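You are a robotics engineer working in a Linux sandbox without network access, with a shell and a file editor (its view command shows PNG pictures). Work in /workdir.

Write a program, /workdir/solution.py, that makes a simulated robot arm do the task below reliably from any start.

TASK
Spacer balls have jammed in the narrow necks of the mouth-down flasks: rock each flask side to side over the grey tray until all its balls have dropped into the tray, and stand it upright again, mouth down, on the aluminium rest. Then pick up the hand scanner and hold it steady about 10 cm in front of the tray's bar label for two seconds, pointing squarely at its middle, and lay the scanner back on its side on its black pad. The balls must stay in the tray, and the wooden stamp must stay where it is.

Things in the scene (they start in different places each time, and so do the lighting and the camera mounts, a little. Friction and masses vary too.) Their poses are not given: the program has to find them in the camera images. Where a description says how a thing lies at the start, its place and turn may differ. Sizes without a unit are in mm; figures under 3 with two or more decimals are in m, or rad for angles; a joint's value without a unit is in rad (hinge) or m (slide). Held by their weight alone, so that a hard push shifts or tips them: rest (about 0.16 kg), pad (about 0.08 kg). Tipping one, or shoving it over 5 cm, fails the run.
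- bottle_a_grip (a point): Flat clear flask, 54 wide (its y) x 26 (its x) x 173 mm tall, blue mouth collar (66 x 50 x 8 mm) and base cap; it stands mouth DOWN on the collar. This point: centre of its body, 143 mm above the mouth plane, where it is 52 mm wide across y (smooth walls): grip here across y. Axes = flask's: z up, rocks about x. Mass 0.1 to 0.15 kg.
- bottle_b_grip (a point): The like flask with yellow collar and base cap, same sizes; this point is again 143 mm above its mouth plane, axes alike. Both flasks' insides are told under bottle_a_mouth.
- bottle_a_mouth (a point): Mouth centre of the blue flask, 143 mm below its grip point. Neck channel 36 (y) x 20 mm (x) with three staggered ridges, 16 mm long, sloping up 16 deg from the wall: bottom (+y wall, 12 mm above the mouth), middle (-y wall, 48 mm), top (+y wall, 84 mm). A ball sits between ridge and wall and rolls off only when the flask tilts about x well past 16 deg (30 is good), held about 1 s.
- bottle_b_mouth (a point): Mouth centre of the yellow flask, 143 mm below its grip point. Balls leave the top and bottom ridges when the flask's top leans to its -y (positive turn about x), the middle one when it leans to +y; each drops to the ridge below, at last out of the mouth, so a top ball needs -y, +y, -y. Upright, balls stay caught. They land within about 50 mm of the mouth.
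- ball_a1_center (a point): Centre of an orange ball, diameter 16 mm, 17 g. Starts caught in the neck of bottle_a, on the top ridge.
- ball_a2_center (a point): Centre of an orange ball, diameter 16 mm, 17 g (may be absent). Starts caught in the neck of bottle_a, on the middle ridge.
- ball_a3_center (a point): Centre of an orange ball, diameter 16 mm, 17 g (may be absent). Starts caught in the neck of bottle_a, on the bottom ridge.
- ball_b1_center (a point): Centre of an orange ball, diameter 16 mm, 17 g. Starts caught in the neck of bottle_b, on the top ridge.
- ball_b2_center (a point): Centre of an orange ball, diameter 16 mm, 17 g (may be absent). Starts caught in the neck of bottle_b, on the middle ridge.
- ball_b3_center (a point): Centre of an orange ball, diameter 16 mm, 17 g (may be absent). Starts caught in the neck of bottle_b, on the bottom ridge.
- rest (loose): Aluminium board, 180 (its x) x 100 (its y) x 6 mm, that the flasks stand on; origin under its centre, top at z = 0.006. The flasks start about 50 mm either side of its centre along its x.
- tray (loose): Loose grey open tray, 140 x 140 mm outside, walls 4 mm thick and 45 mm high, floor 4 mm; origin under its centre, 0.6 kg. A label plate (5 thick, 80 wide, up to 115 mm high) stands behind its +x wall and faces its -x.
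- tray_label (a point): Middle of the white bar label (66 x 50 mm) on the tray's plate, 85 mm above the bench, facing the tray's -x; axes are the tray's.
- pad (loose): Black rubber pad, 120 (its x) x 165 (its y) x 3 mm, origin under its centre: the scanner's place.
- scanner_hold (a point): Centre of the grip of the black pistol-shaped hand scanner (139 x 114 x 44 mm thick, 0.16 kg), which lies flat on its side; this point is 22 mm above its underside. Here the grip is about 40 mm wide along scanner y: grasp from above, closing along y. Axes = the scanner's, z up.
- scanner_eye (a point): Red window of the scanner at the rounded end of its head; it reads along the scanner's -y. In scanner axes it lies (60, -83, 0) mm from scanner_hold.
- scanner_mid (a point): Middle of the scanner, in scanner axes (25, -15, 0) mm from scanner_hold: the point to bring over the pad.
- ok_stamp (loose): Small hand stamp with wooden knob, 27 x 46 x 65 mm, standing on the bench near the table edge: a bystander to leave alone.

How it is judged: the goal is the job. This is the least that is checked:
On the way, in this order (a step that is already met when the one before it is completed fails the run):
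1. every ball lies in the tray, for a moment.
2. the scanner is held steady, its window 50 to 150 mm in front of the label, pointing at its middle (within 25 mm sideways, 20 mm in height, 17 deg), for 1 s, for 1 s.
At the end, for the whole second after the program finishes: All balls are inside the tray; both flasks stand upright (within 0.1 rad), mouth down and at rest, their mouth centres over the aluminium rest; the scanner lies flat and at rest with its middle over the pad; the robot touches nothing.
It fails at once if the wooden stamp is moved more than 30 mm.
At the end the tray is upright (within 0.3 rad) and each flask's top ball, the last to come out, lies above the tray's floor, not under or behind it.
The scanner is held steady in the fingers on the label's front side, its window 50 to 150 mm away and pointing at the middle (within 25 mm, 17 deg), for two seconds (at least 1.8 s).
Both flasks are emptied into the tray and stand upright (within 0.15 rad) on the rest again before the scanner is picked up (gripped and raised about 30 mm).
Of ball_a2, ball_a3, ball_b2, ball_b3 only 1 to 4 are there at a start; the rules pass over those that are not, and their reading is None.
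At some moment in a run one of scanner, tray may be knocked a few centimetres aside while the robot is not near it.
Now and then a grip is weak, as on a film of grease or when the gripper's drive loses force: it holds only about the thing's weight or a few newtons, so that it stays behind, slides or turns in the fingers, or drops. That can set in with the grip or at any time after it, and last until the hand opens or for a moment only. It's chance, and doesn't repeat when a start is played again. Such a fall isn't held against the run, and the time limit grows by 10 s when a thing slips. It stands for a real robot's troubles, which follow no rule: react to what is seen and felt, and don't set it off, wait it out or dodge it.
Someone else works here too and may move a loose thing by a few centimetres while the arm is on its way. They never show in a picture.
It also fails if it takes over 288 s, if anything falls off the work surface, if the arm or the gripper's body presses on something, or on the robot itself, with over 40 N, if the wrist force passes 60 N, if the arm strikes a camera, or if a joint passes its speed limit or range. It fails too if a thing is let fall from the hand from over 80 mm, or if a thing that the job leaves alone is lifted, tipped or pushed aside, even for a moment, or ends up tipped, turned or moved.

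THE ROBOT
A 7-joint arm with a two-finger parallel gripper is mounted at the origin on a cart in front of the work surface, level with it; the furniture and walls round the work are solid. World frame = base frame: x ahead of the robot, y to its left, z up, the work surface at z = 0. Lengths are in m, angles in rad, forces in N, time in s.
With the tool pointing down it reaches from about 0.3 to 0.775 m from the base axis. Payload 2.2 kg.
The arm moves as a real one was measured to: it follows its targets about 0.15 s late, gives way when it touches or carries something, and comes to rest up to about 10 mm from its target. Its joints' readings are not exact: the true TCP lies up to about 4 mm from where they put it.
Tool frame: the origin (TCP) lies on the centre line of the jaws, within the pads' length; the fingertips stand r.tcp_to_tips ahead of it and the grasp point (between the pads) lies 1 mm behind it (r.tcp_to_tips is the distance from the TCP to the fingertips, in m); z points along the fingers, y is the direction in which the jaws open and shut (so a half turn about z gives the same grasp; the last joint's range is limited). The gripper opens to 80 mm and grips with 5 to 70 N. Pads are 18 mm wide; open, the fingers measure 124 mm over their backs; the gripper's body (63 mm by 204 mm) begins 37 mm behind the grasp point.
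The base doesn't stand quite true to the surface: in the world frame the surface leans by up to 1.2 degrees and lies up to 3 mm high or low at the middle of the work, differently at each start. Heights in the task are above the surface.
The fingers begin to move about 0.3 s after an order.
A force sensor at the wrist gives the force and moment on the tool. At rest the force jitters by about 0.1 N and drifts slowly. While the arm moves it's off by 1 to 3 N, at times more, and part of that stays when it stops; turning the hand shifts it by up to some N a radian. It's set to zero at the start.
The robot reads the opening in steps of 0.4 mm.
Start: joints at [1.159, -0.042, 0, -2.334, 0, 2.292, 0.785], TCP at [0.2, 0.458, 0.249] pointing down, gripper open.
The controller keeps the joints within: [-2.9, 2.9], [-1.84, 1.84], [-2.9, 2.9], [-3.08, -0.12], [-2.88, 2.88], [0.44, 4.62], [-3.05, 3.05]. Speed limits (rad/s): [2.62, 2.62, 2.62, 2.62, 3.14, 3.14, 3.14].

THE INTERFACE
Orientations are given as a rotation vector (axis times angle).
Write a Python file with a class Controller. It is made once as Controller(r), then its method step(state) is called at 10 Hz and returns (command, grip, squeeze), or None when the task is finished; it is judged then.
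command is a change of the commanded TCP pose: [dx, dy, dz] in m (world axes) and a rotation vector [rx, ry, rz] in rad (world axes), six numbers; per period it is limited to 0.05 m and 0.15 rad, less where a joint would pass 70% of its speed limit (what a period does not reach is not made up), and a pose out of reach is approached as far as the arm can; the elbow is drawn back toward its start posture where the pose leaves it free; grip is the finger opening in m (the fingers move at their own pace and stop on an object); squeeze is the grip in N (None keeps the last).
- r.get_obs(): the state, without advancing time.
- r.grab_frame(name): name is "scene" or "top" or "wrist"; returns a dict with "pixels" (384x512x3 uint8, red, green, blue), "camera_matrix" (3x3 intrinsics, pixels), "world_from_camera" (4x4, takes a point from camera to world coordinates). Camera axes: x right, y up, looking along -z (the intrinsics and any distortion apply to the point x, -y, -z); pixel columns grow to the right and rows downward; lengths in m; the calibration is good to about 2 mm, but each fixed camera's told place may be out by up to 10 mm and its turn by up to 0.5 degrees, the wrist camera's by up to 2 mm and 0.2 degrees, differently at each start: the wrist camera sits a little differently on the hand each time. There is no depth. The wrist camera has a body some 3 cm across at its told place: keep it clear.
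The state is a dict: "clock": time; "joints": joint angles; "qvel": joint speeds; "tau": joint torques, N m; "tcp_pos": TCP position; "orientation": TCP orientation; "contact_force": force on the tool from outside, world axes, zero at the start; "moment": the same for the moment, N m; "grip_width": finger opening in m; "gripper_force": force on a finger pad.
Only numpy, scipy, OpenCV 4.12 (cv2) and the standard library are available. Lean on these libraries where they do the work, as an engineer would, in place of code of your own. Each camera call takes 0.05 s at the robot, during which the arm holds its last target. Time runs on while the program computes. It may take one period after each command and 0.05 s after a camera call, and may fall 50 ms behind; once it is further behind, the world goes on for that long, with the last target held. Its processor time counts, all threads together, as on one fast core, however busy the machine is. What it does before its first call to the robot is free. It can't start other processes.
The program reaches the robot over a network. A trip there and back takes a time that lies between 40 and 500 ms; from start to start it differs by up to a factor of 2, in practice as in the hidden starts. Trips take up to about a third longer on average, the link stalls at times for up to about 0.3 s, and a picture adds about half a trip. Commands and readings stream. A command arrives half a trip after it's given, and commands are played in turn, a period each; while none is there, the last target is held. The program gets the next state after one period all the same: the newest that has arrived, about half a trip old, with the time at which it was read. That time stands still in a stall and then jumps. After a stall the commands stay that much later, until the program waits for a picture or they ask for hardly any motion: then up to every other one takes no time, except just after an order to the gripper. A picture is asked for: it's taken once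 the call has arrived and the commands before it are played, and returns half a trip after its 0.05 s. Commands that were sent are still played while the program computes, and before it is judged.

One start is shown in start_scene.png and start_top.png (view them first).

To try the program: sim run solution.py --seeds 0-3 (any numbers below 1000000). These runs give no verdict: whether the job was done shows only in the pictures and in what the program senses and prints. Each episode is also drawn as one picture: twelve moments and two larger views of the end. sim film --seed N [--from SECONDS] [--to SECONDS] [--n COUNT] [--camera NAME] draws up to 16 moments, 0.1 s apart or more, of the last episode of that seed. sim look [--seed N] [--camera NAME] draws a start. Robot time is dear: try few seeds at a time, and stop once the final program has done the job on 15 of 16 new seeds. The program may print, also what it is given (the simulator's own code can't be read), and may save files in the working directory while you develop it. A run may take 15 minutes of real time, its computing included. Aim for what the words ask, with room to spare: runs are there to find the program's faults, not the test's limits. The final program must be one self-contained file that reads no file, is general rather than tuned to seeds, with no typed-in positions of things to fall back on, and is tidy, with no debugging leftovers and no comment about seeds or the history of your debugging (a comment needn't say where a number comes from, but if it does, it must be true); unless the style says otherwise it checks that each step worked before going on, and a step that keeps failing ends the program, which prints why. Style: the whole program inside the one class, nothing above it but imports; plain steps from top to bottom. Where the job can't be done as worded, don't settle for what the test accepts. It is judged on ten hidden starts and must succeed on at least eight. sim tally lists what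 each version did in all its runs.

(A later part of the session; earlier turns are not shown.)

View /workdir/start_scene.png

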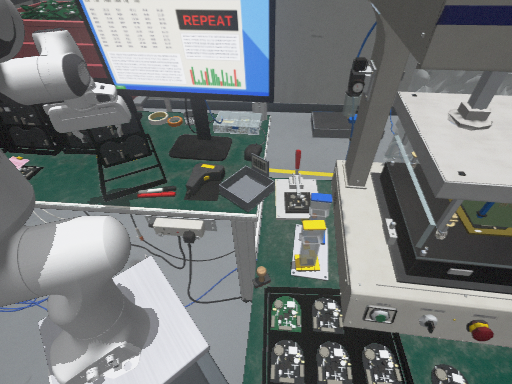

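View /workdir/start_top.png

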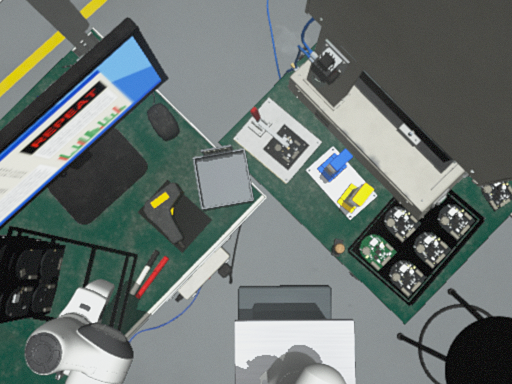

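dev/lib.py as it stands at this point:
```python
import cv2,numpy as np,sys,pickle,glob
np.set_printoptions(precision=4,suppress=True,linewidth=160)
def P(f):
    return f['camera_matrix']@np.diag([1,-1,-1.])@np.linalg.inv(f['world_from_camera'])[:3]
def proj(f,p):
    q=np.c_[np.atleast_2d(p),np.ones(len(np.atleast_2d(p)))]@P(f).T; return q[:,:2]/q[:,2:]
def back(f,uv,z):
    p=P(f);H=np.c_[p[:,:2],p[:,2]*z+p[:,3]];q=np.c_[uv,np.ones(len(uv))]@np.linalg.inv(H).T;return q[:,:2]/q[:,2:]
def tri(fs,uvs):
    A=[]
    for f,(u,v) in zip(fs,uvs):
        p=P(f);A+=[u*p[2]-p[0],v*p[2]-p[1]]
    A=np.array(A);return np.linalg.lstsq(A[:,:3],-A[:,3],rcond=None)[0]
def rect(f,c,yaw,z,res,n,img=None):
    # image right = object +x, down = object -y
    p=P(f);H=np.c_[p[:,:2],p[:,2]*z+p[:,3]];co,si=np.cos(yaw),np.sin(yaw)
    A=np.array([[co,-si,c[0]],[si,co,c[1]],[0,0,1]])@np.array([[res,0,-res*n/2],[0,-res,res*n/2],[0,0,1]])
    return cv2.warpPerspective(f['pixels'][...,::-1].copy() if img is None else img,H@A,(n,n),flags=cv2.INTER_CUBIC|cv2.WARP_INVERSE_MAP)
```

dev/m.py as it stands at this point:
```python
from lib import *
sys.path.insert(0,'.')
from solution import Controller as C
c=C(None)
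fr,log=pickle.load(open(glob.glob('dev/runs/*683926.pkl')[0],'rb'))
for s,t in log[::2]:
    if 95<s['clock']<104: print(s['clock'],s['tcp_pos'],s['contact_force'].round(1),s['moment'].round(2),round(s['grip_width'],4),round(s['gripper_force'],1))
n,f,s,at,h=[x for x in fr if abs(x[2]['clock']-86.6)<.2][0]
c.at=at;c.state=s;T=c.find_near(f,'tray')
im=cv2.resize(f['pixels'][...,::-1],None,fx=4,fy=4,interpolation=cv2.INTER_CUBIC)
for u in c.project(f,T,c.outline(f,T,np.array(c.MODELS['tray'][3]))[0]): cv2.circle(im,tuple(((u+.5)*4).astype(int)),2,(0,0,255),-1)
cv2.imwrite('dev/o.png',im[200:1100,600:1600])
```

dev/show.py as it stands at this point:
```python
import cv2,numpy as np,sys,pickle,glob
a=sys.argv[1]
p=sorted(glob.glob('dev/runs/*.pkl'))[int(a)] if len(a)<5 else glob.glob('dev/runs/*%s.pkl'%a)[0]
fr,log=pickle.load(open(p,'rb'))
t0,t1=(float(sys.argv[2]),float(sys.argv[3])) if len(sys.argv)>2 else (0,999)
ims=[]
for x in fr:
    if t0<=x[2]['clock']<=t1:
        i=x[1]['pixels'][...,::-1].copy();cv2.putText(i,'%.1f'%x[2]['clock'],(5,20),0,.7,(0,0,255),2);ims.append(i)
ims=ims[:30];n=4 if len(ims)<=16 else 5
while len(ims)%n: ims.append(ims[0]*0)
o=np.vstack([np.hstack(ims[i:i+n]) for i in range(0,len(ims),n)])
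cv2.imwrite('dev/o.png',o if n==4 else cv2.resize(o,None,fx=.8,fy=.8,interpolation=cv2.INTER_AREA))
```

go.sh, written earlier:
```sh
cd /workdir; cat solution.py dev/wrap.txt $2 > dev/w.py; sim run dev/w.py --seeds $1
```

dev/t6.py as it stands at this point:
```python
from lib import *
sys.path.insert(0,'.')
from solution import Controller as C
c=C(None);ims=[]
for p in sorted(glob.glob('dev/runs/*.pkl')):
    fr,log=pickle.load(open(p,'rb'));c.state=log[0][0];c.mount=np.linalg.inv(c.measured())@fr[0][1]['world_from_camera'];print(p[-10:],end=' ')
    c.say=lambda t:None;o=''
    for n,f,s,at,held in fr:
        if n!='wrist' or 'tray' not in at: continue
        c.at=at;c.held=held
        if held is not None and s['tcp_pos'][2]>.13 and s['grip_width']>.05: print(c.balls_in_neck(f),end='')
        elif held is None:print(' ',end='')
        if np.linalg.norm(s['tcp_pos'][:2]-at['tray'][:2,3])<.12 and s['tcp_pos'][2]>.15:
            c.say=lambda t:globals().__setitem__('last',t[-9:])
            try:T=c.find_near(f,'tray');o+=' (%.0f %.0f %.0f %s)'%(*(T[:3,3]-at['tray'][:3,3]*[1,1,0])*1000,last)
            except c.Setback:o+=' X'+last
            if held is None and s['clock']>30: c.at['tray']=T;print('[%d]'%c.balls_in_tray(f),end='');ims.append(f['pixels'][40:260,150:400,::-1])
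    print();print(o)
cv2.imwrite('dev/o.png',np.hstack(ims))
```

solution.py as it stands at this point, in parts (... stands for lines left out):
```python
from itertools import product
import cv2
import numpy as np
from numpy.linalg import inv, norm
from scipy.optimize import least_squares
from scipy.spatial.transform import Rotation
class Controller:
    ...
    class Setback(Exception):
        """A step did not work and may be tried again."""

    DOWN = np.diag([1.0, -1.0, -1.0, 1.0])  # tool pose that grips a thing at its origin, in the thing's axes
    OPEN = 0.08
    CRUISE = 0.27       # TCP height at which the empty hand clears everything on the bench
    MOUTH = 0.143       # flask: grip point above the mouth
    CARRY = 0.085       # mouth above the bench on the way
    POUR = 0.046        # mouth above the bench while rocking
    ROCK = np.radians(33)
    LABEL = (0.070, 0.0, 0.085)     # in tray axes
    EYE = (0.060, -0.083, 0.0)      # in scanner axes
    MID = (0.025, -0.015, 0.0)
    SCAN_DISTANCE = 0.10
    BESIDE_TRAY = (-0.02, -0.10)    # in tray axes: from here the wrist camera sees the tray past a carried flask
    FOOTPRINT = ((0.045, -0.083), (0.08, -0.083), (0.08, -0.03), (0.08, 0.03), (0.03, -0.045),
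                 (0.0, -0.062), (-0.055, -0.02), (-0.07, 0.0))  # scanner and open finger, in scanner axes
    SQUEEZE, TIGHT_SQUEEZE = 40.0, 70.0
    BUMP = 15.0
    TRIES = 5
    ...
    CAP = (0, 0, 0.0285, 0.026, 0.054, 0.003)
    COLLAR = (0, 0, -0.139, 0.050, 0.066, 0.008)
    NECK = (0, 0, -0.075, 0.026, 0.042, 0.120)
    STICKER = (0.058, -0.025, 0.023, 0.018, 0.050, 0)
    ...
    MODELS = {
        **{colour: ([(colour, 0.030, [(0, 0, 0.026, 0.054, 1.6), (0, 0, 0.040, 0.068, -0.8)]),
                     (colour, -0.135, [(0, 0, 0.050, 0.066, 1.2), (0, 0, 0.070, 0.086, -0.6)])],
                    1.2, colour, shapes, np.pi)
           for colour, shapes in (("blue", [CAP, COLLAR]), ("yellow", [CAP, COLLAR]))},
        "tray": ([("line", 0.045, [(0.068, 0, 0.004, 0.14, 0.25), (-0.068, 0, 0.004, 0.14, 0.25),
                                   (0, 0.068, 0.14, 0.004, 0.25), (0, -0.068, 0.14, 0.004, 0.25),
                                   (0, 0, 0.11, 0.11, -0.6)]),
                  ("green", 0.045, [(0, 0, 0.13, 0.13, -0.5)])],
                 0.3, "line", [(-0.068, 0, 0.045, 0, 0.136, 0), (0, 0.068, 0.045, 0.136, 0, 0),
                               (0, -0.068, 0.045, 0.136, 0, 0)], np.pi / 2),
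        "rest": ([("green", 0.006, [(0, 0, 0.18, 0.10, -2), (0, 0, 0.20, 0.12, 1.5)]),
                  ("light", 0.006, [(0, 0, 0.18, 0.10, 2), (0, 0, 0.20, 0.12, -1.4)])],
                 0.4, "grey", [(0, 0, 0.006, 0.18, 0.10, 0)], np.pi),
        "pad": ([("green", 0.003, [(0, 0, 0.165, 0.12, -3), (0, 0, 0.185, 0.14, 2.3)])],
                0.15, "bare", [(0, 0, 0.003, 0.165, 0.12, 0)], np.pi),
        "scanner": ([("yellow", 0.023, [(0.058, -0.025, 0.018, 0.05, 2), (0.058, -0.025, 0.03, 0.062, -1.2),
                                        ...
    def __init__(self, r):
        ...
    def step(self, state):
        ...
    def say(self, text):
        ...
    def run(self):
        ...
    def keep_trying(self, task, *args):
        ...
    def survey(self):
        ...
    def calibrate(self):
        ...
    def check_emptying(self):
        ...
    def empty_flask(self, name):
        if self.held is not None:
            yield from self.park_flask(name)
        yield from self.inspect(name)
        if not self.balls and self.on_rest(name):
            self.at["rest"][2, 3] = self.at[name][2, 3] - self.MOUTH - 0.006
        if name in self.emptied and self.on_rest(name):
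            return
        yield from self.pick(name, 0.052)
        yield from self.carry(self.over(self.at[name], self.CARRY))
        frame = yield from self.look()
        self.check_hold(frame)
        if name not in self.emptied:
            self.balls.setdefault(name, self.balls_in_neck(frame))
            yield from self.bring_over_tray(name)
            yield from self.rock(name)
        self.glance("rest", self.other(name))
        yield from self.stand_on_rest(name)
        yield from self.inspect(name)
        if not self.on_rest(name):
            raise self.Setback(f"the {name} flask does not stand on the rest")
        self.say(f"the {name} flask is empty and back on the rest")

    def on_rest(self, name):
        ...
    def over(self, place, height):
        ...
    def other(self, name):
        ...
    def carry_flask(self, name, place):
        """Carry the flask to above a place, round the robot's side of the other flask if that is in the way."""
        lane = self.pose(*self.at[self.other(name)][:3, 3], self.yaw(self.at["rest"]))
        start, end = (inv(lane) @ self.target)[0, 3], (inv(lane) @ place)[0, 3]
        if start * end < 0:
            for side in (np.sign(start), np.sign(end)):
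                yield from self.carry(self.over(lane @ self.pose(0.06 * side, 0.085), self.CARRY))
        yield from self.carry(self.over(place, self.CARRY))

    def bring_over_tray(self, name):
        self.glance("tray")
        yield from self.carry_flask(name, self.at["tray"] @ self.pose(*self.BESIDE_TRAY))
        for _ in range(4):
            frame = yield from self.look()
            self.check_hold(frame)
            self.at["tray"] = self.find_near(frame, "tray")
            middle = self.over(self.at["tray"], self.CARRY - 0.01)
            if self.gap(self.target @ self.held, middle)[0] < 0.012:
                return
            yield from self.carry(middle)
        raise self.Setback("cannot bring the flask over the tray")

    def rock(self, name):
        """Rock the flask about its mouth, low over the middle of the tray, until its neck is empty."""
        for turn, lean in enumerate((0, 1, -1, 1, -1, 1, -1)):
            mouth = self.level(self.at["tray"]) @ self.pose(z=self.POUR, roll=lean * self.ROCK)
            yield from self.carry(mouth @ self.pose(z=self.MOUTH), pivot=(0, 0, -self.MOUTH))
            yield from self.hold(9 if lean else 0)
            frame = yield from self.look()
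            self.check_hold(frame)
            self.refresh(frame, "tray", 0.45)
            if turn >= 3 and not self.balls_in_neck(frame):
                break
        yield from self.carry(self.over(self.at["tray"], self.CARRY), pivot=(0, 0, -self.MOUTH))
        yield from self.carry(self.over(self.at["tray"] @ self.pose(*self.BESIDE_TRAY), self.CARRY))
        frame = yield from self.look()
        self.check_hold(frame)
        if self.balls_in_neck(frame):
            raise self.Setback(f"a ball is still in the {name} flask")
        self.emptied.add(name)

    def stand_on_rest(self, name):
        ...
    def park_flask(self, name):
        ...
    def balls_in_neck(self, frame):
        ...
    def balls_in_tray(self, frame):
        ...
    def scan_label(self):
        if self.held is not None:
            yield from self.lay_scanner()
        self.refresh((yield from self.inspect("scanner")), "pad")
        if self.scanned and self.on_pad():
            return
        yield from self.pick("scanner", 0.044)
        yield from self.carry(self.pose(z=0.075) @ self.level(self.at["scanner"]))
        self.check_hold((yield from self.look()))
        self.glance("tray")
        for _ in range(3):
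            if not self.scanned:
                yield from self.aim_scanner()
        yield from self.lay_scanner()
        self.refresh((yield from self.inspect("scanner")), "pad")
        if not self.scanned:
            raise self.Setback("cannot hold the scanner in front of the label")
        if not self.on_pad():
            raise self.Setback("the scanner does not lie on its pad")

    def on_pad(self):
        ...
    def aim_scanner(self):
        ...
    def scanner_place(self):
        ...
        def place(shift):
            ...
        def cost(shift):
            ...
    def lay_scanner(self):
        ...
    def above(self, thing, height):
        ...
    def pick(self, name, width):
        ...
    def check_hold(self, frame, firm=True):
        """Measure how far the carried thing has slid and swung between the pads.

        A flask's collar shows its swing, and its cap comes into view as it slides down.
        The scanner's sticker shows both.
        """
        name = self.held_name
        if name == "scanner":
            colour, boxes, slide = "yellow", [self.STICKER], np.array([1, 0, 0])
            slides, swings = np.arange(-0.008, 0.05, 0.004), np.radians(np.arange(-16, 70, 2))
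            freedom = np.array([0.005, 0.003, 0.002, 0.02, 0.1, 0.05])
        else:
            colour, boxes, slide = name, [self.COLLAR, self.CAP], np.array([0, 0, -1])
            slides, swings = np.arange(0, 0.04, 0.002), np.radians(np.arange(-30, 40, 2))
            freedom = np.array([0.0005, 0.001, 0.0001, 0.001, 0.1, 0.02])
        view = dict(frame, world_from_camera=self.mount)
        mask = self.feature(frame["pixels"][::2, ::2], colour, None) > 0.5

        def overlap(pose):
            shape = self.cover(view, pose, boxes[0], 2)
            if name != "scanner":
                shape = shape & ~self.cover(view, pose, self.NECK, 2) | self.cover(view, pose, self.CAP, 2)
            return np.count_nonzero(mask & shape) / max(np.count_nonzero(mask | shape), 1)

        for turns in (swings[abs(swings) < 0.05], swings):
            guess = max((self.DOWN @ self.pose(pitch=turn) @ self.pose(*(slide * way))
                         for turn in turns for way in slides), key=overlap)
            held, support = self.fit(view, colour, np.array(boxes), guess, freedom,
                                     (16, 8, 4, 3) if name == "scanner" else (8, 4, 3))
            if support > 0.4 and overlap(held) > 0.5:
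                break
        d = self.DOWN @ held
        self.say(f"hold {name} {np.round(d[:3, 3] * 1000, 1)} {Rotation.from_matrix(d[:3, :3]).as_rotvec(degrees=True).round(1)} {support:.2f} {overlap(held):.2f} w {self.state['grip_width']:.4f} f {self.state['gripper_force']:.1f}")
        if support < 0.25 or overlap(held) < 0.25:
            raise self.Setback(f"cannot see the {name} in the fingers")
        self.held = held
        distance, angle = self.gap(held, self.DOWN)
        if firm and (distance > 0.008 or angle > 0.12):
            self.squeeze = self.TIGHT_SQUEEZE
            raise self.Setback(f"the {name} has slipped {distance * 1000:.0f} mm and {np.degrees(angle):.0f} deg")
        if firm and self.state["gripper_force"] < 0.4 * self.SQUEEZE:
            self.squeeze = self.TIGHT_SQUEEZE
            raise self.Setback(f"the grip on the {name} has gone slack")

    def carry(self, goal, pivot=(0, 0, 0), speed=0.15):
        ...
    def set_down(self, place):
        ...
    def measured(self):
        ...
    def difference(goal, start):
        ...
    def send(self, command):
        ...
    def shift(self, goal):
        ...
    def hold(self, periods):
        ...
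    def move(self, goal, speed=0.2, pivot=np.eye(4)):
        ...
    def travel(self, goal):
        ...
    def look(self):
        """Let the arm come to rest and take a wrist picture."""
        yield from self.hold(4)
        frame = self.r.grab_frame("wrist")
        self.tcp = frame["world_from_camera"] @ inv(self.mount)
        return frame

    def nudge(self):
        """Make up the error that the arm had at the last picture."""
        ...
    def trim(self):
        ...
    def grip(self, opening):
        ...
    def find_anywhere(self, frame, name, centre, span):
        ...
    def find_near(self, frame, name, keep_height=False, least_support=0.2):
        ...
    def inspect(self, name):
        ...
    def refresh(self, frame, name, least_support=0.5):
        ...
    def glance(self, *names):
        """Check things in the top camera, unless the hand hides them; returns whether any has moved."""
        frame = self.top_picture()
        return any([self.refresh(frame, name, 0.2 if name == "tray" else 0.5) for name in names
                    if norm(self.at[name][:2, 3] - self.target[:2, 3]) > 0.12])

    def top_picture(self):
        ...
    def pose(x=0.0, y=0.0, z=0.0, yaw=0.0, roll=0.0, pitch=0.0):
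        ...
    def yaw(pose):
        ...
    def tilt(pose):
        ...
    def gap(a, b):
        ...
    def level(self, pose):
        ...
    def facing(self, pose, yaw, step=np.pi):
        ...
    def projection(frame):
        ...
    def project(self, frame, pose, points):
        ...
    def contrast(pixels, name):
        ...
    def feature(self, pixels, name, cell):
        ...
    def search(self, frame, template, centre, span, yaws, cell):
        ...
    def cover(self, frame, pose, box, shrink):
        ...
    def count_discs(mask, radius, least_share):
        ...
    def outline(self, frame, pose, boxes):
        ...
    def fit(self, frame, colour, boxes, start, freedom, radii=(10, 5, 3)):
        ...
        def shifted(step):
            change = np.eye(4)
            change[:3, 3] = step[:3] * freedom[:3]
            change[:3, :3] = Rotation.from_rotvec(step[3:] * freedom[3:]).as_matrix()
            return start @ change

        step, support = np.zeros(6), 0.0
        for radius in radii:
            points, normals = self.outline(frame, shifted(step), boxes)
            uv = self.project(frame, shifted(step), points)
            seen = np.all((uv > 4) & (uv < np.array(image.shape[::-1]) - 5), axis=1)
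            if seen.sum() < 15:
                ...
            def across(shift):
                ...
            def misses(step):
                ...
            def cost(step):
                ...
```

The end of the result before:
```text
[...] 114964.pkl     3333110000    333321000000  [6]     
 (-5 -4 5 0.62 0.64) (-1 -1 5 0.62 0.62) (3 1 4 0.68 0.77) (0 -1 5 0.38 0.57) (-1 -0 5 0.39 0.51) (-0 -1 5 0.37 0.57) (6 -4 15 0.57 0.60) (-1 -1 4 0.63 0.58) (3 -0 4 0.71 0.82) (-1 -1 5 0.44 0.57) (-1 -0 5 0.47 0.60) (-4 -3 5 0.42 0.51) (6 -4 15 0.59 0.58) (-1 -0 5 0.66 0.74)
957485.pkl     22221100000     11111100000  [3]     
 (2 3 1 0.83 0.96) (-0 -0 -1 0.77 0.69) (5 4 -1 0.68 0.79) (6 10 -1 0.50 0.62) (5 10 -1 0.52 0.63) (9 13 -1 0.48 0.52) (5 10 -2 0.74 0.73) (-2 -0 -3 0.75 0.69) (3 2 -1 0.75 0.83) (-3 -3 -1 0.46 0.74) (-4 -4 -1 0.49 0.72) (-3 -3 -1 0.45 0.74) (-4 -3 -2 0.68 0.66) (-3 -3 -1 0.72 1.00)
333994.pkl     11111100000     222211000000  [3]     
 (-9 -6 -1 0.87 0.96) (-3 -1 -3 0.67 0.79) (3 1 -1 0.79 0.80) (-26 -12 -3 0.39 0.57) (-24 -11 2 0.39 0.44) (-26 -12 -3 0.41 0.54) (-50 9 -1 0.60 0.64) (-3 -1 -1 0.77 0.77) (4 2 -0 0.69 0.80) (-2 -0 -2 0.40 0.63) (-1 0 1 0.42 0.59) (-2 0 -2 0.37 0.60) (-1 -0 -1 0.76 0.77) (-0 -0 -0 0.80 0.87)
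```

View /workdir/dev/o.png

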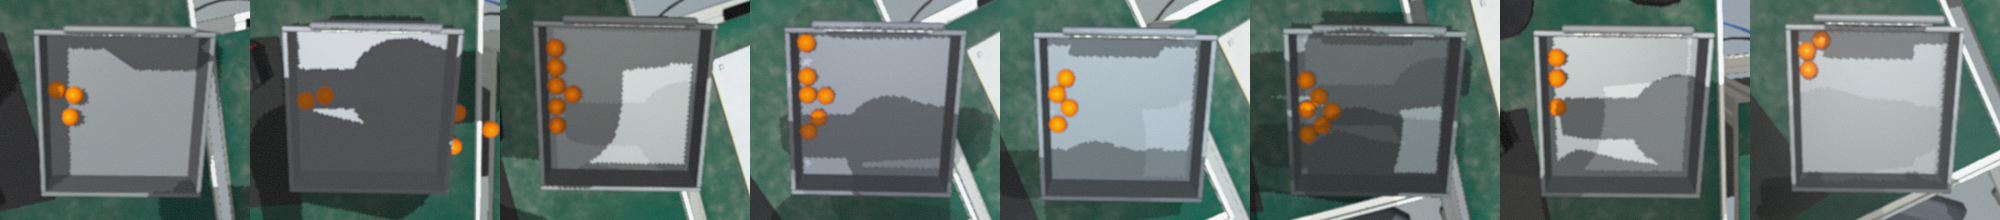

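```bash
cd /workdir; cat > dev/m.py <<'E'
from lib import *
for i,t0 in (('921167',26.3),('333994',30.9),('333994',20.),('812667',21.1),('957485',22.4),('921167',3.0)):
  fr,log=pickle.load(open(glob.glob('dev/runs/*%s.pkl'%i)[0],'rb'))
  T=[x[3]['tray'] for x in fr if x[2]['clock']<t0+(3 if t0<5 else 0) and 'tray' in x[3]][-1]
  print(i,t0,[round(x[2]['clock'],1) for x in fr if abs(x[2]['clock']-t0)<6])
  for s,t in log[::3]:
    if t0-1.2<s['clock']<t0+.5: d=s['tcp_pos']-T[:3,3];print('  ',s['clock'],d,np.linalg.norm(d).round(3),s['contact_force'].round(1))
E
python3 dev/m.py; python3 dev/show.py 921167 20 42
```

View /workdir/dev/o.png

```text
921167 26.3 [20.7, 20.7, 23.3, 25.2, 28.2, 32.0]
   25.1583 [-0.0047  0.0001  0.2191] 0.219 [ 0.2  0.1 -2.4]
   25.875 [-0.0044  0.0002  0.2191] 0.219 [-0.  -0.2 -2. ]
   26.1917 [-0.0021 -0.0067  0.218 ] 0.218 [ 0.   0.7 -2. ]
   26.5 [ 0.0058 -0.0332  0.2086] 0.211 [-0.8  0.5 -1.7]
   26.7917 [ 0.0158 -0.0632  0.1904] 0.201 [ 1.1 -0.8 -2.6]
333994 30.9 [25.4, 29.1, 32.0, 32.0, 34.4, 36.0]
   29.8167 [ 0.0188 -0.0752  0.174 ] 0.19 [-1.  -1.8 -1.8]
   30.125 [ 0.0192 -0.0593  0.1845] 0.195 [-0.8 -1.3 -2.5]
   30.4333 [ 0.0114 -0.0216  0.2099] 0.211 [-0.9 -2.4 -0.4]
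   30.7083 [ 0.0029 -0.0007  0.2206] 0.221 [ 0.1 -0.3 -1.4]
   31.0167 [0.0021 0.0014 0.2216] 0.222 [-1.2 -0.  -1.2]
   31.3083 [ 0.0074 -0.0269  0.221 ] 0.223 [-1.1 -0.1 -2.4]
333994 20.0 [14.5, 14.5, 17.0, 18.7, 21.6, 25.4]
   19.2167 [-0.0023 -0.0012  0.2162] 0.216 [-0.4 -0.8 -1.6]
   19.5167 [-0.0002 -0.007   0.2158] 0.216 [-0.3 -0.5 -1.5]
   19.7833 [ 0.0055 -0.0253  0.2104] 0.212 [-0.2  0.6  0.3]
   20.0917 [ 0.0152 -0.0583  0.193 ] 0.202 [-0.7 -1.2 -3.4]
   20.4167 [ 0.0215 -0.0781  0.1755] 0.193 [ 0.2 -0.1 -1.9]
812667 21.1 [15.2, 15.2, 17.9, 19.8, 22.8, 26.4]
   20.5833 [-0.0016 -0.0031  0.2203] 0.22 [-0.4  0.  -1.9]
   20.875 [ 0.0016 -0.0134  0.2177] 0.218 [-0.7  0.  -1.1]
   21.1833 [ 0.0156 -0.0449  0.2051] 0.211 [-1.5 -0.2 -1. ]
   21.475 [ 0.0271 -0.0689  0.1869] 0.201 [-0.2 -0.7 -1.8]
957485 22.4 [18.8, 20.8, 23.8, 27.6]
   21.45 [0.0007 0.0001 0.217 ] 0.217 [-0.6  0.8 -1.9]
   21.75 [ 0.0009 -0.0003  0.217 ] 0.217 [-0.6  0.9 -2.2]
   21.975 [ 0.0039 -0.0071  0.2159] 0.216 [-1.4  1.4 -2.1]
   22.3333 [ 0.025  -0.0405  0.2011] 0.207 [ 0.3 -0.3 -1.7]
   22.6167 [ 0.0416 -0.0589  0.1813] 0.195 [-0.1  0.9 -1.8]
921167 3.0 [0.0, 0.0, 0.0, 4.0, 6.5, 6.5]
   2.0083 [-0.3352  0.2446  0.2476] 0.483 [-0.3  0.7 -0.2]
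   2.3 [-0.2991  0.2231  0.2467] 0.447 [ 1.5 -0.2 -0.4]
   2.6167 [-0.2333  0.1755  0.2515] 0.385 [ 0.3  0.6 -1.8]
   2.8917 [-0.1707  0.1226  0.2577] 0.333 [-1.1  0.2 -1.2]
   3.2083 [-0.099   0.0641  0.2669] 0.292 [-0.7 -1.7 -0.3]
```

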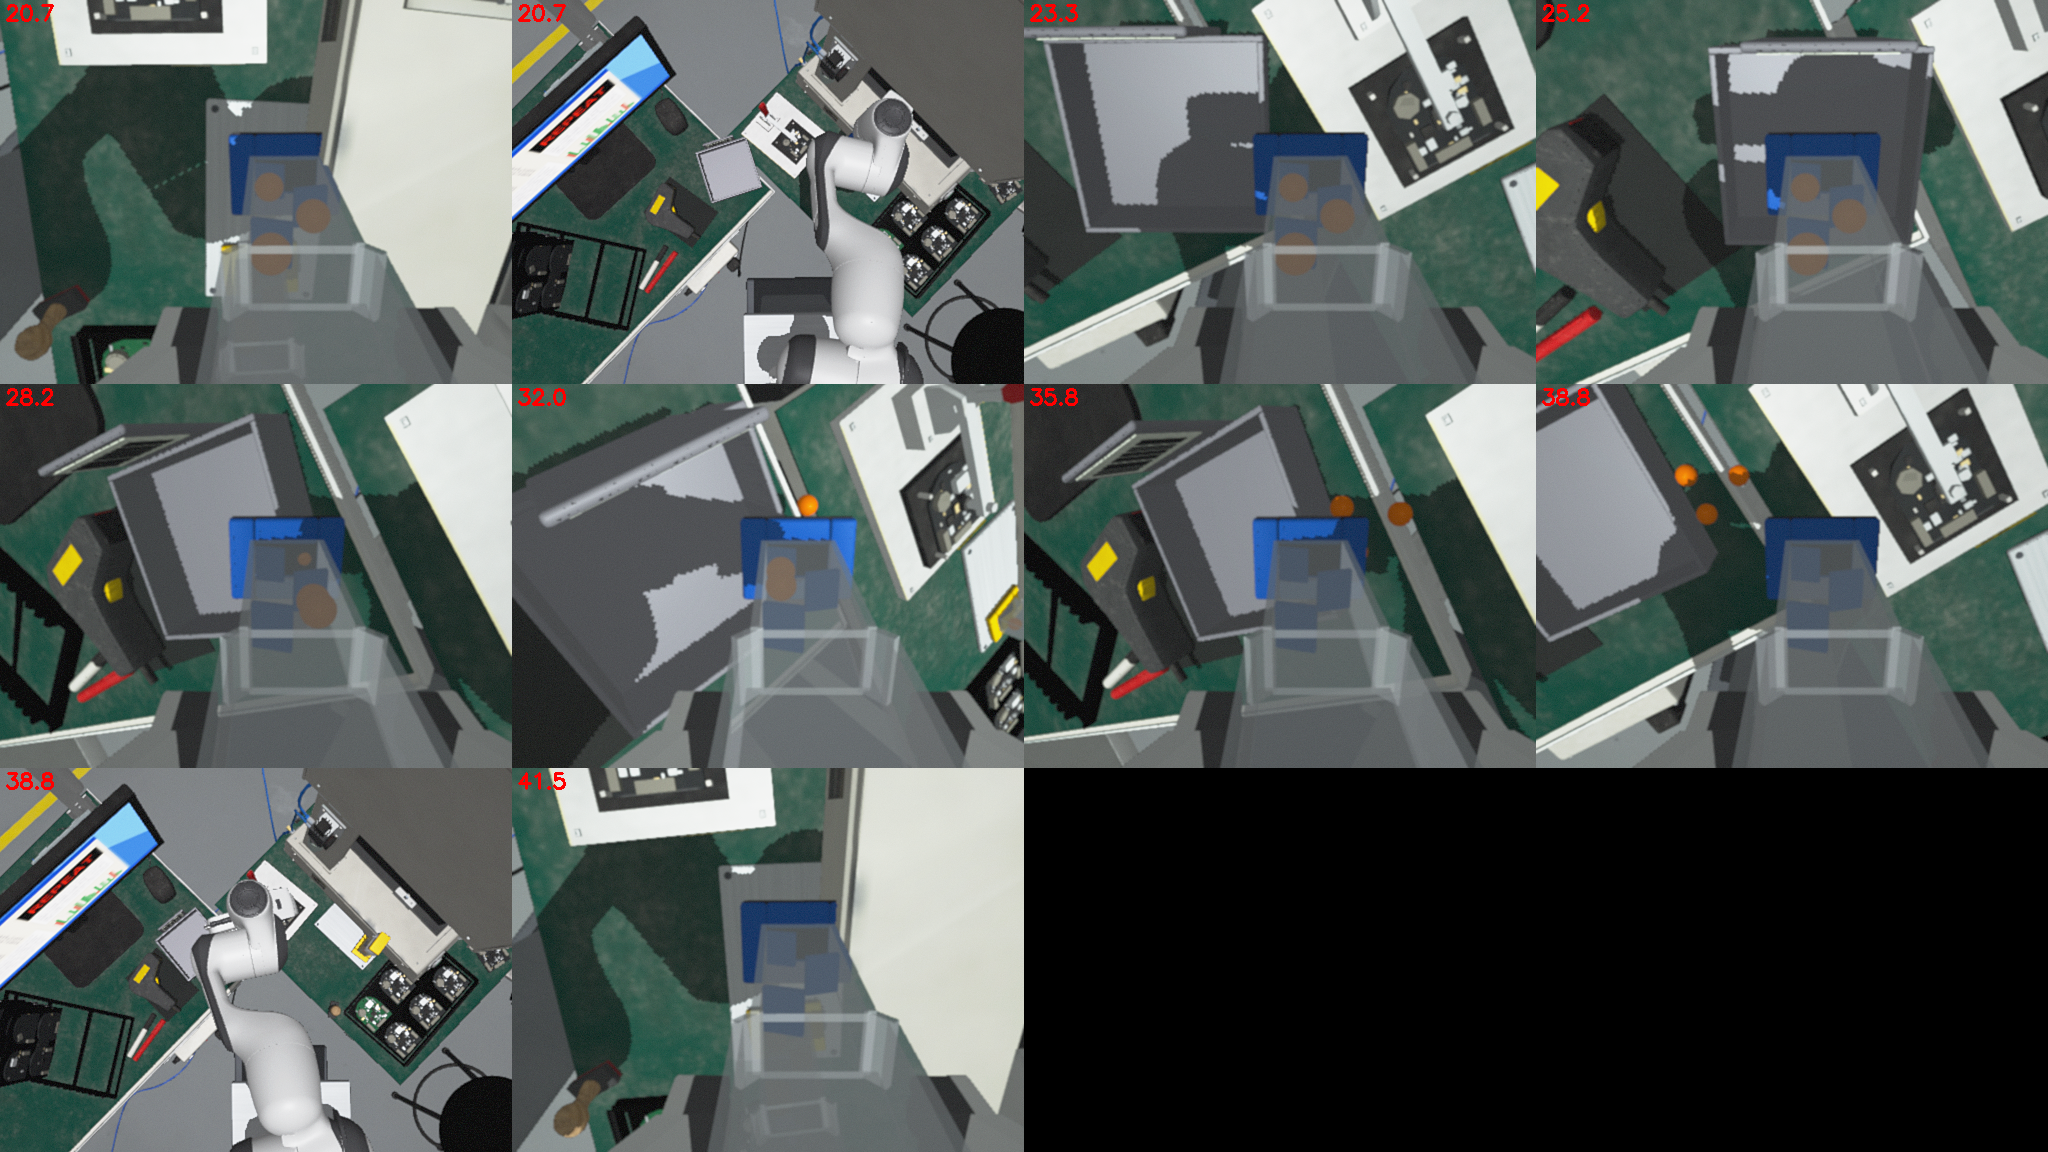

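```bash
cd /workdir; cat > dev/e7.py <<'E'
exec(open('dev/ed.py').read())
rep('''0.3, "line", [(-0.068, 0, 0.045, 0, 0.136, 0), (0, 0.068, 0.045, 0.136, 0, 0),
                               (0, -0.068, 0.045, 0.136, 0, 0)], np.pi / 2),''','''0.25, "line", RIM, np.pi / 2),''')
rep('''    STICKER =''','''    BODY = (0, 0, -0.010, 0.026, 0.054, 0.080)
    RIM = [(-0.068, 0, 0.045, 0, 0.136, 0), (0, 0.068, 0.045, 0.136, 0, 0), (0, -0.068, 0.045, 0.136, 0, 0),
           (0.068, 0.06, 0.045, 0, 0.016, 0), (0.068, -0.06, 0.045, 0, 0.016, 0)]   # but for the plate's stretch
    STICKER =''')
rep("POUR = 0.046 ","POUR = 0.043 ")
rep('''            yield from self.bring_over_tray(name)
''','''            self.glance("tray")
            yield from self.carry_flask(name, self.at["tray"] @ self.pose(*self.BESIDE_TRAY))
''')
between("    def bring_over_tray","        yield from self.carry(self.over(self.at[\"tray\"], self.CARRY), pivot",'''    def centre_in_tray(self):
        """Bring the upright flask's mouth down between the tray's walls, until a picture shows it in the middle."""
        for _ in range(6):
            frame = yield from self.look()
            self.check_hold(frame)
            self.at["tray"] = self.find_near(frame, "tray", keep_height=True)
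            here, low = self.target @ self.held, self.over(self.at["tray"], self.POUR)
            if self.gap(here, low)[0] < 0.012:
                return
            if norm(here[:2, 3] - low[:2, 3]) > 0.02:
                if here[2, 3] < low[2, 3] + 0.02:
                    yield from self.carry(self.over(here, self.CARRY))
                yield from self.carry(self.over(low, self.CARRY - 0.01))
            else:
                yield from self.carry(low)
        raise self.Setback("cannot bring the flask over the tray")

    def rock(self, name):
        """Rock the flask about its mouth until its neck is empty, making sure of the tray before each tilt."""
        for turn, lean in enumerate((1, -1, 1, -1, 1, -1)):
            yield from self.centre_in_tray()
            mouth = self.level(self.at["tray"]) @ self.pose(z=self.POUR, roll=lean * self.ROCK)
            yield from self.carry(mouth @ self.pose(z=self.MOUTH), pivot=(0, 0, -self.MOUTH))
            yield from self.hold(8)
            frame = yield from self.look()
            self.check_hold(frame)
            self.say(f"see mouth {np.round((inv(self.at['tray']) @ self.tcp @ self.held @ self.pose(z=-self.MOUTH))[:3, 3] * 1000)}")
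            yield from self.carry(self.over(self.at["tray"], self.POUR), pivot=(0, 0, -self.MOUTH))
            if turn >= 2 and not self.balls_in_neck(frame):
                break
''')
rep('''self.CARRY), pivot=(0, 0, -self.MOUTH))
        yield from self.carry(self.over(self.at["tray"] @ self.pose(*self.BESIDE''','''self.CARRY))
        yield from self.carry(self.over(self.at["tray"] @ self.pose(*self.BESIDE''')
rep('''        self.tcp = frame["world_from_camera"] @ inv(self.mount)
''','''        self.tcp = frame["world_from_camera"] @ inv(self.mount)
        if self.held is not None and self.held_name != "scanner":
            frame["hidden"] = np.any([self.cover(frame, self.tcp @ self.held, box, 1)
                                      for box in (self.COLLAR, self.NECK, self.BODY)], axis=0)
''')
rep('''        view = dict(frame, world_from_camera=self.mount)
''','''        view = dict(frame, world_from_camera=self.mount, hidden=None)
''')
rep('''            if seen.sum() < 15:''','''            if frame.get("hidden") is not None:
                seen[seen] = ~frame["hidden"][uv[seen, 1].astype(int), uv[seen, 0].astype(int)]
            if seen.sum() < 15:''')
rep('''        frame = self.r.grab_frame("wrist")
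        self.tcp''','''        frame = dict(self.r.grab_frame("wrist"))
        self.tcp''')
save()
E
python3 dev/e7.py; cat > dev/t6.py <<'E'
from lib import *
sys.path.insert(0,'.')
from solution import Controller as C
c=C(None);ims=[]
for p in sorted(glob.glob('dev/runs/*.pkl')):
    fr,log=pickle.load(open(p,'rb'));c.state=log[0][0];c.mount=np.linalg.inv(c.measured())@fr[0][1]['world_from_camera'];o=p[-10:];z=None
    c.say=lambda t:globals().__setitem__('last',t[-9:])
    for n,f,s,at,held in fr:
        if 'tray' not in at: continue
        c.at=at;c.held=held;c.state=s;d=np.linalg.norm(s['tcp_pos'][:2]-at['tray'][:2,3])
        if z is not None: at['tray'][2,3]=z
        if (n=='wrist' and d<.12 and s['tcp_pos'][2]>.2) or (n=='top' and d>.12):
            if held is not None and n=='wrist': f['hidden']=np.any([c.cover(f,f['world_from_camera']@np.linalg.inv(c.mount)@held,b,1) for b in (c.COLLAR,c.NECK,c.BODY)],axis=0)
            try:
                T=c.find_near(f,'tray',held is not None or n=='top');o+=' %s(%.0f %.0f %.0f %s)'%(n[0],*(T[:3,3])*1000,last)
                if z is None and n=='wrist': z=T[2,3]
            except c.Setback:o+=' X'+last
    print(o)
E
python3 dev/t6.py
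```

```text
812667.pkl t(554 212 0 0.66 0.51) w(546 205 1 0.88 0.91) t(554 212 1 0.65 0.51) t(554 212 1 0.65 0.51) w(546 205 1 0.71 0.88) w(546 205 1 0.68 0.88) w(562 197 1 0.64 0.83) t(545 238 1 0.61 0.42) w(537 231 1 0.80 0.89) w(536 231 1 0.73 0.88) w(536 231 1 0.73 0.89) w(536 231 -0 0.87 0.85) t(544 237 1 0.57 0.37) t(544 237 1 0.63 0.50) t(544 238 1 0.56 0.31)
921167.pkl t(546 207 -0 0.56 0.42) w(540 190 -2 0.46 0.74) t(538 184 -2 0.56 0.40) t(538 184 -2 0.55 0.40) w(540 190 -3 0.45 0.78) t(538 184 -2 0.56 0.40) t(538 184 -2 0.56 0.40) w(540 191 -2 0.52 0.73) w(540 190 -2 0.40 0.67) w(537 240 -2 0.29 0.46) t(522 250 -2 0.58 0.43) w(524 257 -2 0.66 0.81) w(525 256 -2 0.68 0.84) w(524 257 -2 0.60 0.81) w(525 256 -4 0.51 0.78) t(522 250 -2 0.51 0.28) t(523 250 -2 0.61 0.46) t(522 250 -2 0.51 0.30)
939746.pkl t(568 223 0 0.77 0.58) w(571 221 2 0.75 0.87) t(568 222 2 0.80 0.57) t(568 222 2 0.82 0.55) w(572 221 2 0.67 0.70) w(571 221 2 0.61 0.84) w(572 221 2 0.59 0.69) t(571 207 2 0.80 0.51) w(575 205 2 0.67 0.73) w(574 206 2 0.59 0.83) w(575 205 2 0.60 0.69) w(574 206 2 0.73 0.85) t(571 207 2 0.80 0.53) t(571 206 2 0.66 0.45) t(571 207 2 0.80 0.49)
997175.pkl t(556 220 -0 0.56 0.38) w(565 217 2 0.79 0.88) t(556 220 2 0.59 0.40) t(556 220 2 0.60 0.40) w(565 215 2 0.79 0.87) w(566 216 2 0.60 0.87) w(565 215 2 0.69 0.83) t(557 220 2 0.58 0.40) w(566 215 2 0.76 0.88) w(566 216 2 0.58 0.89) w(565 215 2 0.69 0.76) w(566 216 1 0.79 0.88) t(556 220 2 0.57 0.40) t(557 220 2 0.56 0.44) t(556 220 2 0.57 0.38)
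683926.pkl t(553 211 0 0.60 0.40) w(555 212 4 0.77 0.93) t(553 211 4 0.64 0.44) t(553 211 4 0.64 0.44) w(555 211 4 0.74 0.90) w(555 212 4 0.68 0.92) w(554 212 4 0.72 0.78) t(553 211 4 0.62 0.44) w(554 211 4 0.76 0.88) w(555 212 4 0.74 0.91) w(554 212 4 0.68 0.76) w(555 212 4 0.88 0.93) t(552 211 4 0.61 0.44) t(553 211 4 0.61 0.44) t(553 211 4 0.59 0.44) t(553 211 4 0.62 0.44)
114964.pkl t(520 182 0 0.71 0.42) w(518 180 4 0.62 0.71) t(519 181 4 0.74 0.42) t(519 181 4 0.74 0.42) w(518 180 4 0.63 0.78) w(518 180 4 0.69 0.86) w(518 180 4 0.58 0.73) t(520 181 4 0.74 0.45) w(518 179 4 0.63 0.71) w(518 180 4 0.74 0.88) w(518 180 4 0.59 0.77) w(518 180 3 0.67 0.75) t(519 181 4 0.76 0.44) t(519 181 4 0.67 0.47) t(519 181 4 0.76 0.40)
957485.pkl t(545 185 -0 0.72 0.42) w(547 187 0 0.83 0.96) t(545 185 0 0.74 0.42) t(552 267 0 0.63 0.42) w(553 269 0 0.78 0.84) w(553 269 -0 0.67 0.94) w(562 282 -0 0.75 0.75) t(561 280 0 0.64 0.42) w(562 282 -0 0.75 0.84) w(562 282 -0 0.77 0.99) w(562 282 0 0.68 0.70) w(562 282 -1 0.72 1.00) t(561 280 0 0.64 0.40) t(561 280 0 0.63 0.42) t(561 279 0 0.57 0.36)
333994.pkl t(547 212 -0 0.64 0.44) w(537 205 -1 0.87 0.96) t(547 212 -1 0.66 0.44) t(547 212 -1 0.66 0.44) w(537 204 -1 0.75 0.97) w(537 205 -1 0.79 0.96) w(493 216 -1 0.61 0.58) t(504 223 -1 0.59 0.42) w(494 216 -1 0.77 0.93) w(495 216 -1 0.68 0.94) w(494 216 -1 0.75 0.81) w(495 216 0 0.79 0.85) t(504 223 -1 0.61 0.40) t(504 223 -1 0.62 0.40) t(504 223 -1 0.56 0.27)
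```

```bash
cd /workdir; sed -i 's/0.2 if name == "tray" else 0.5/0.15 if name == "tray" else 0.5/' solution.py; mv dev/runs/* dev/old; bash dev/go.sh 3,9,10,11,12,13,14,15 | grep -v drawn; grep -h "see mouth" dev/runs/*.txt | head -30
```

```text
seed 3: ran (136.8 s, 1.32 s of it while the program computed)
  peaks (forces smoothed over 0.04 s; joint_speed as a share of its limit): {'wrist_N': 7.48, 'joint_speed': 0.37}; upsets: ['tray was moved 25 mm at 3.0 s', 'tray knocked at 41.5 s']
  printed:
    id 1799223587339464
       6.4 s  setback: the tray has moved
      53.2 s  the blue flask is empty and back on the rest
      62.8 s  the tray is 54 mm and 16 deg from where it was last seen
      99.5 s  the yellow flask is empty and back on the rest
     102.6 s  5 of 5 balls are in the tray
     105.1 s  the pad is 19 mm and 8 deg from where it was last seen
     122.8 s  window held 1 mm and 0.6 deg from its mark
     134.9 s  done
seed 9: ran (128.82 s, 1.0 s of it while the program computed)
  peaks (forces smoothed over 0.04 s; joint_speed as a share of its limit): {'wrist_N': 8.71, 'joint_speed': 0.39}; upsets: ['tray was moved 22 mm at 19.7 s', 'tray knocked at 37.5 s']
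  printed:
    id 1799223587168076
      48.7 s  the yellow flask is empty and back on the rest
      58.5 s  the tray is 36 mm and 3 deg from where it was last seen
      93.0 s  the blue flask is empty and back on the rest
      95.7 s  3 of 3 balls are in the tray
     114.6 s  window held 2 mm and 0.5 deg from its mark
     127.0 s  done
seed 10: ran (128.17 s, 0.95 s of it while the program computed)
  peaks (forces smoothed over 0.04 s; joint_speed as a share of its limit): {'wrist_N': 7.54, 'joint_speed': 0.42}; upsets: ['scanner knocked at 12.8 s']
  printed:
    id 1799223588248381
      47.6 s  the yellow flask is empty and back on the rest
      93.5 s  the blue flask is empty and back on the rest
      96.2 s  6 of 6 balls are in the tray
      96.2 s  the scanner is 56 mm and 5 deg from where it was last seen
     114.6 s  window held 1 mm and 0.1 deg from its mark
     126.3 s  done
seed 11: ran (154.32 s, 1.41 s of it while the program computed)
  peaks (forces smoothed over 0.04 s; joint_speed as a share of its limit): {'wrist_N': 9.52, 'joint_speed': 0.38}; upsets: ['tray knocked at 18.4 s']
  printed:
    id 1799223587645708
      49.3 s  the yellow flask is empty and back on the rest
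      95.8 s  the blue flask is empty and back on the rest
      98.5 s  5 of 5 balls are in the tray
      98.5 s  the scanner is 12 mm and 8 deg from where it was last seen
     109.3 s  setback: the scanner has slipped 12 mm and 1 deg
     139.1 s  window held 2 mm and 0.2 deg from its mark
     152.3 s  done
seed 12: ran (132.23 s, 2.14 s of it while the program computed)
  peaks (forces smoothed over 0.04 s; joint_speed as a share of its limit): {'wrist_N': 10.66, 'joint_speed': 0.39}; upsets: ['scanner knocked at 12.0 s']
  printed:
    id 1799223971968918
      47.7 s  the blue flask is empty and back on the rest
      94.7 s  the yellow flask is empty and back on the rest
      97.4 s  5 of 5 balls are in the tray
      97.4 s  the scanner is 65 mm and 25 deg from where it was last seen
     117.5 s  window held 1 mm and 0.6 deg from its mark
     130.4 s  done
seed 13: ran (4.93 s, 0.42 s of it while the program computed)
  peaks (forces smoothed over 0.04 s; joint_speed as a share of its limit): {'wrist_N': 0.02, 'joint_speed': 0.0}
  printed:
    id 1799223993020180
       0.0 s  setback: cannot see the tray
       0.0 s  setback: cannot see the tray
       0.0 s  setback: cannot see the tray
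       0.0 s  setback: cannot see the tray
       0.0 s  setback: cannot see the tray
       0.0 s  giving up: calibrate keeps failing: cannot see the tray
seed 14: ran (125.37 s, 1.67 s of it while the program computed)
  peaks (forces smoothed over 0.04 s; joint_speed as a share of its limit): {'wrist_N': 5.98, 'joint_speed': 0.22}; upsets: ['tray knocked at 41.4 s']
  printed:
    id 1799224016542542
      25.7 s  setback: cannot bring the flask over the tray
      52.7 s  setback: cannot bring the flask over the tray
      80.0 s  setback: cannot bring the flask over the tray
      96.0 s  setback: cannot see the yellow in the fingers
     123.9 s  setback: cannot bring the flask over the tray
     123.9 s  giving up: empty_flask keeps failing: cannot bring the flask over the tray
seed 15: ran (133.94 s, 1.0 s of it while the program computed)
  peaks (forces smoothed over 0.04 s; joint_speed as a share of its limit): {'wrist_N': 9.23, 'joint_speed': 0.4}; upsets: ['tray knocked at 31.7 s']
  printed:
    id 1799224020608834
      50.9 s  the blue flask is empty and back on the rest
      97.3 s  the yellow flask is empty and back on the rest
     100.1 s  4 of 4 balls are in the tray
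     119.7 s  window held 3 mm and 0.4 deg from its mark
     132.0 s  done
8 run
  26.0 see mouth [ 2. -9. 38.]
  30.6 see mouth [ 3. -1. 41.]
  35.2 see mouth [ 2. -8. 39.]
  68.5 see mouth [ -2. -13.  35.]
  73.1 see mouth [-1. -4. 41.]
  77.7 see mouth [ -2. -11.  37.]
  29.3 see mouth [ 4. -8. 37.]
  34.2 see mouth [ 4. -0. 40.]
  39.0 see mouth [ 4. -6. 39.]
  73.4 see mouth [  3. -10.  37.]
  78.5 see mouth [ 2. -1. 41.]
  83.2 see mouth [ 4. -8. 39.]
  24.9 see mouth [ 4. -7. 38.]
  29.8 see mouth [ 5.  1. 41.]
  34.7 see mouth [ 4. -5. 40.]
  69.7 see mouth [  0. -12.  37.]
  74.5 see mouth [-0. -5. 38.]
  79.4 see mouth [  1. -10.  38.]
  23.9 see mouth [  2. -10.  36.]
  28.6 see mouth [ 3. -2. 41.]
  33.7 see mouth [ 2. -9. 38.]
  67.9 see mouth [  0. -12.  36.]
  72.7 see mouth [ 2. -4. 42.]
  77.6 see mouth [  0. -10.  38.]
  23.9 see mouth [  2. -10.  36.]
  28.7 see mouth [ 3. -3. 40.]
  33.5 see mouth [ 3. -8. 38.]
  69.2 see mouth [  1. -11.  37.]
  74.3 see mouth [ 1. -4. 41.]
  79.3 see mouth [  1. -10.  38.]
```

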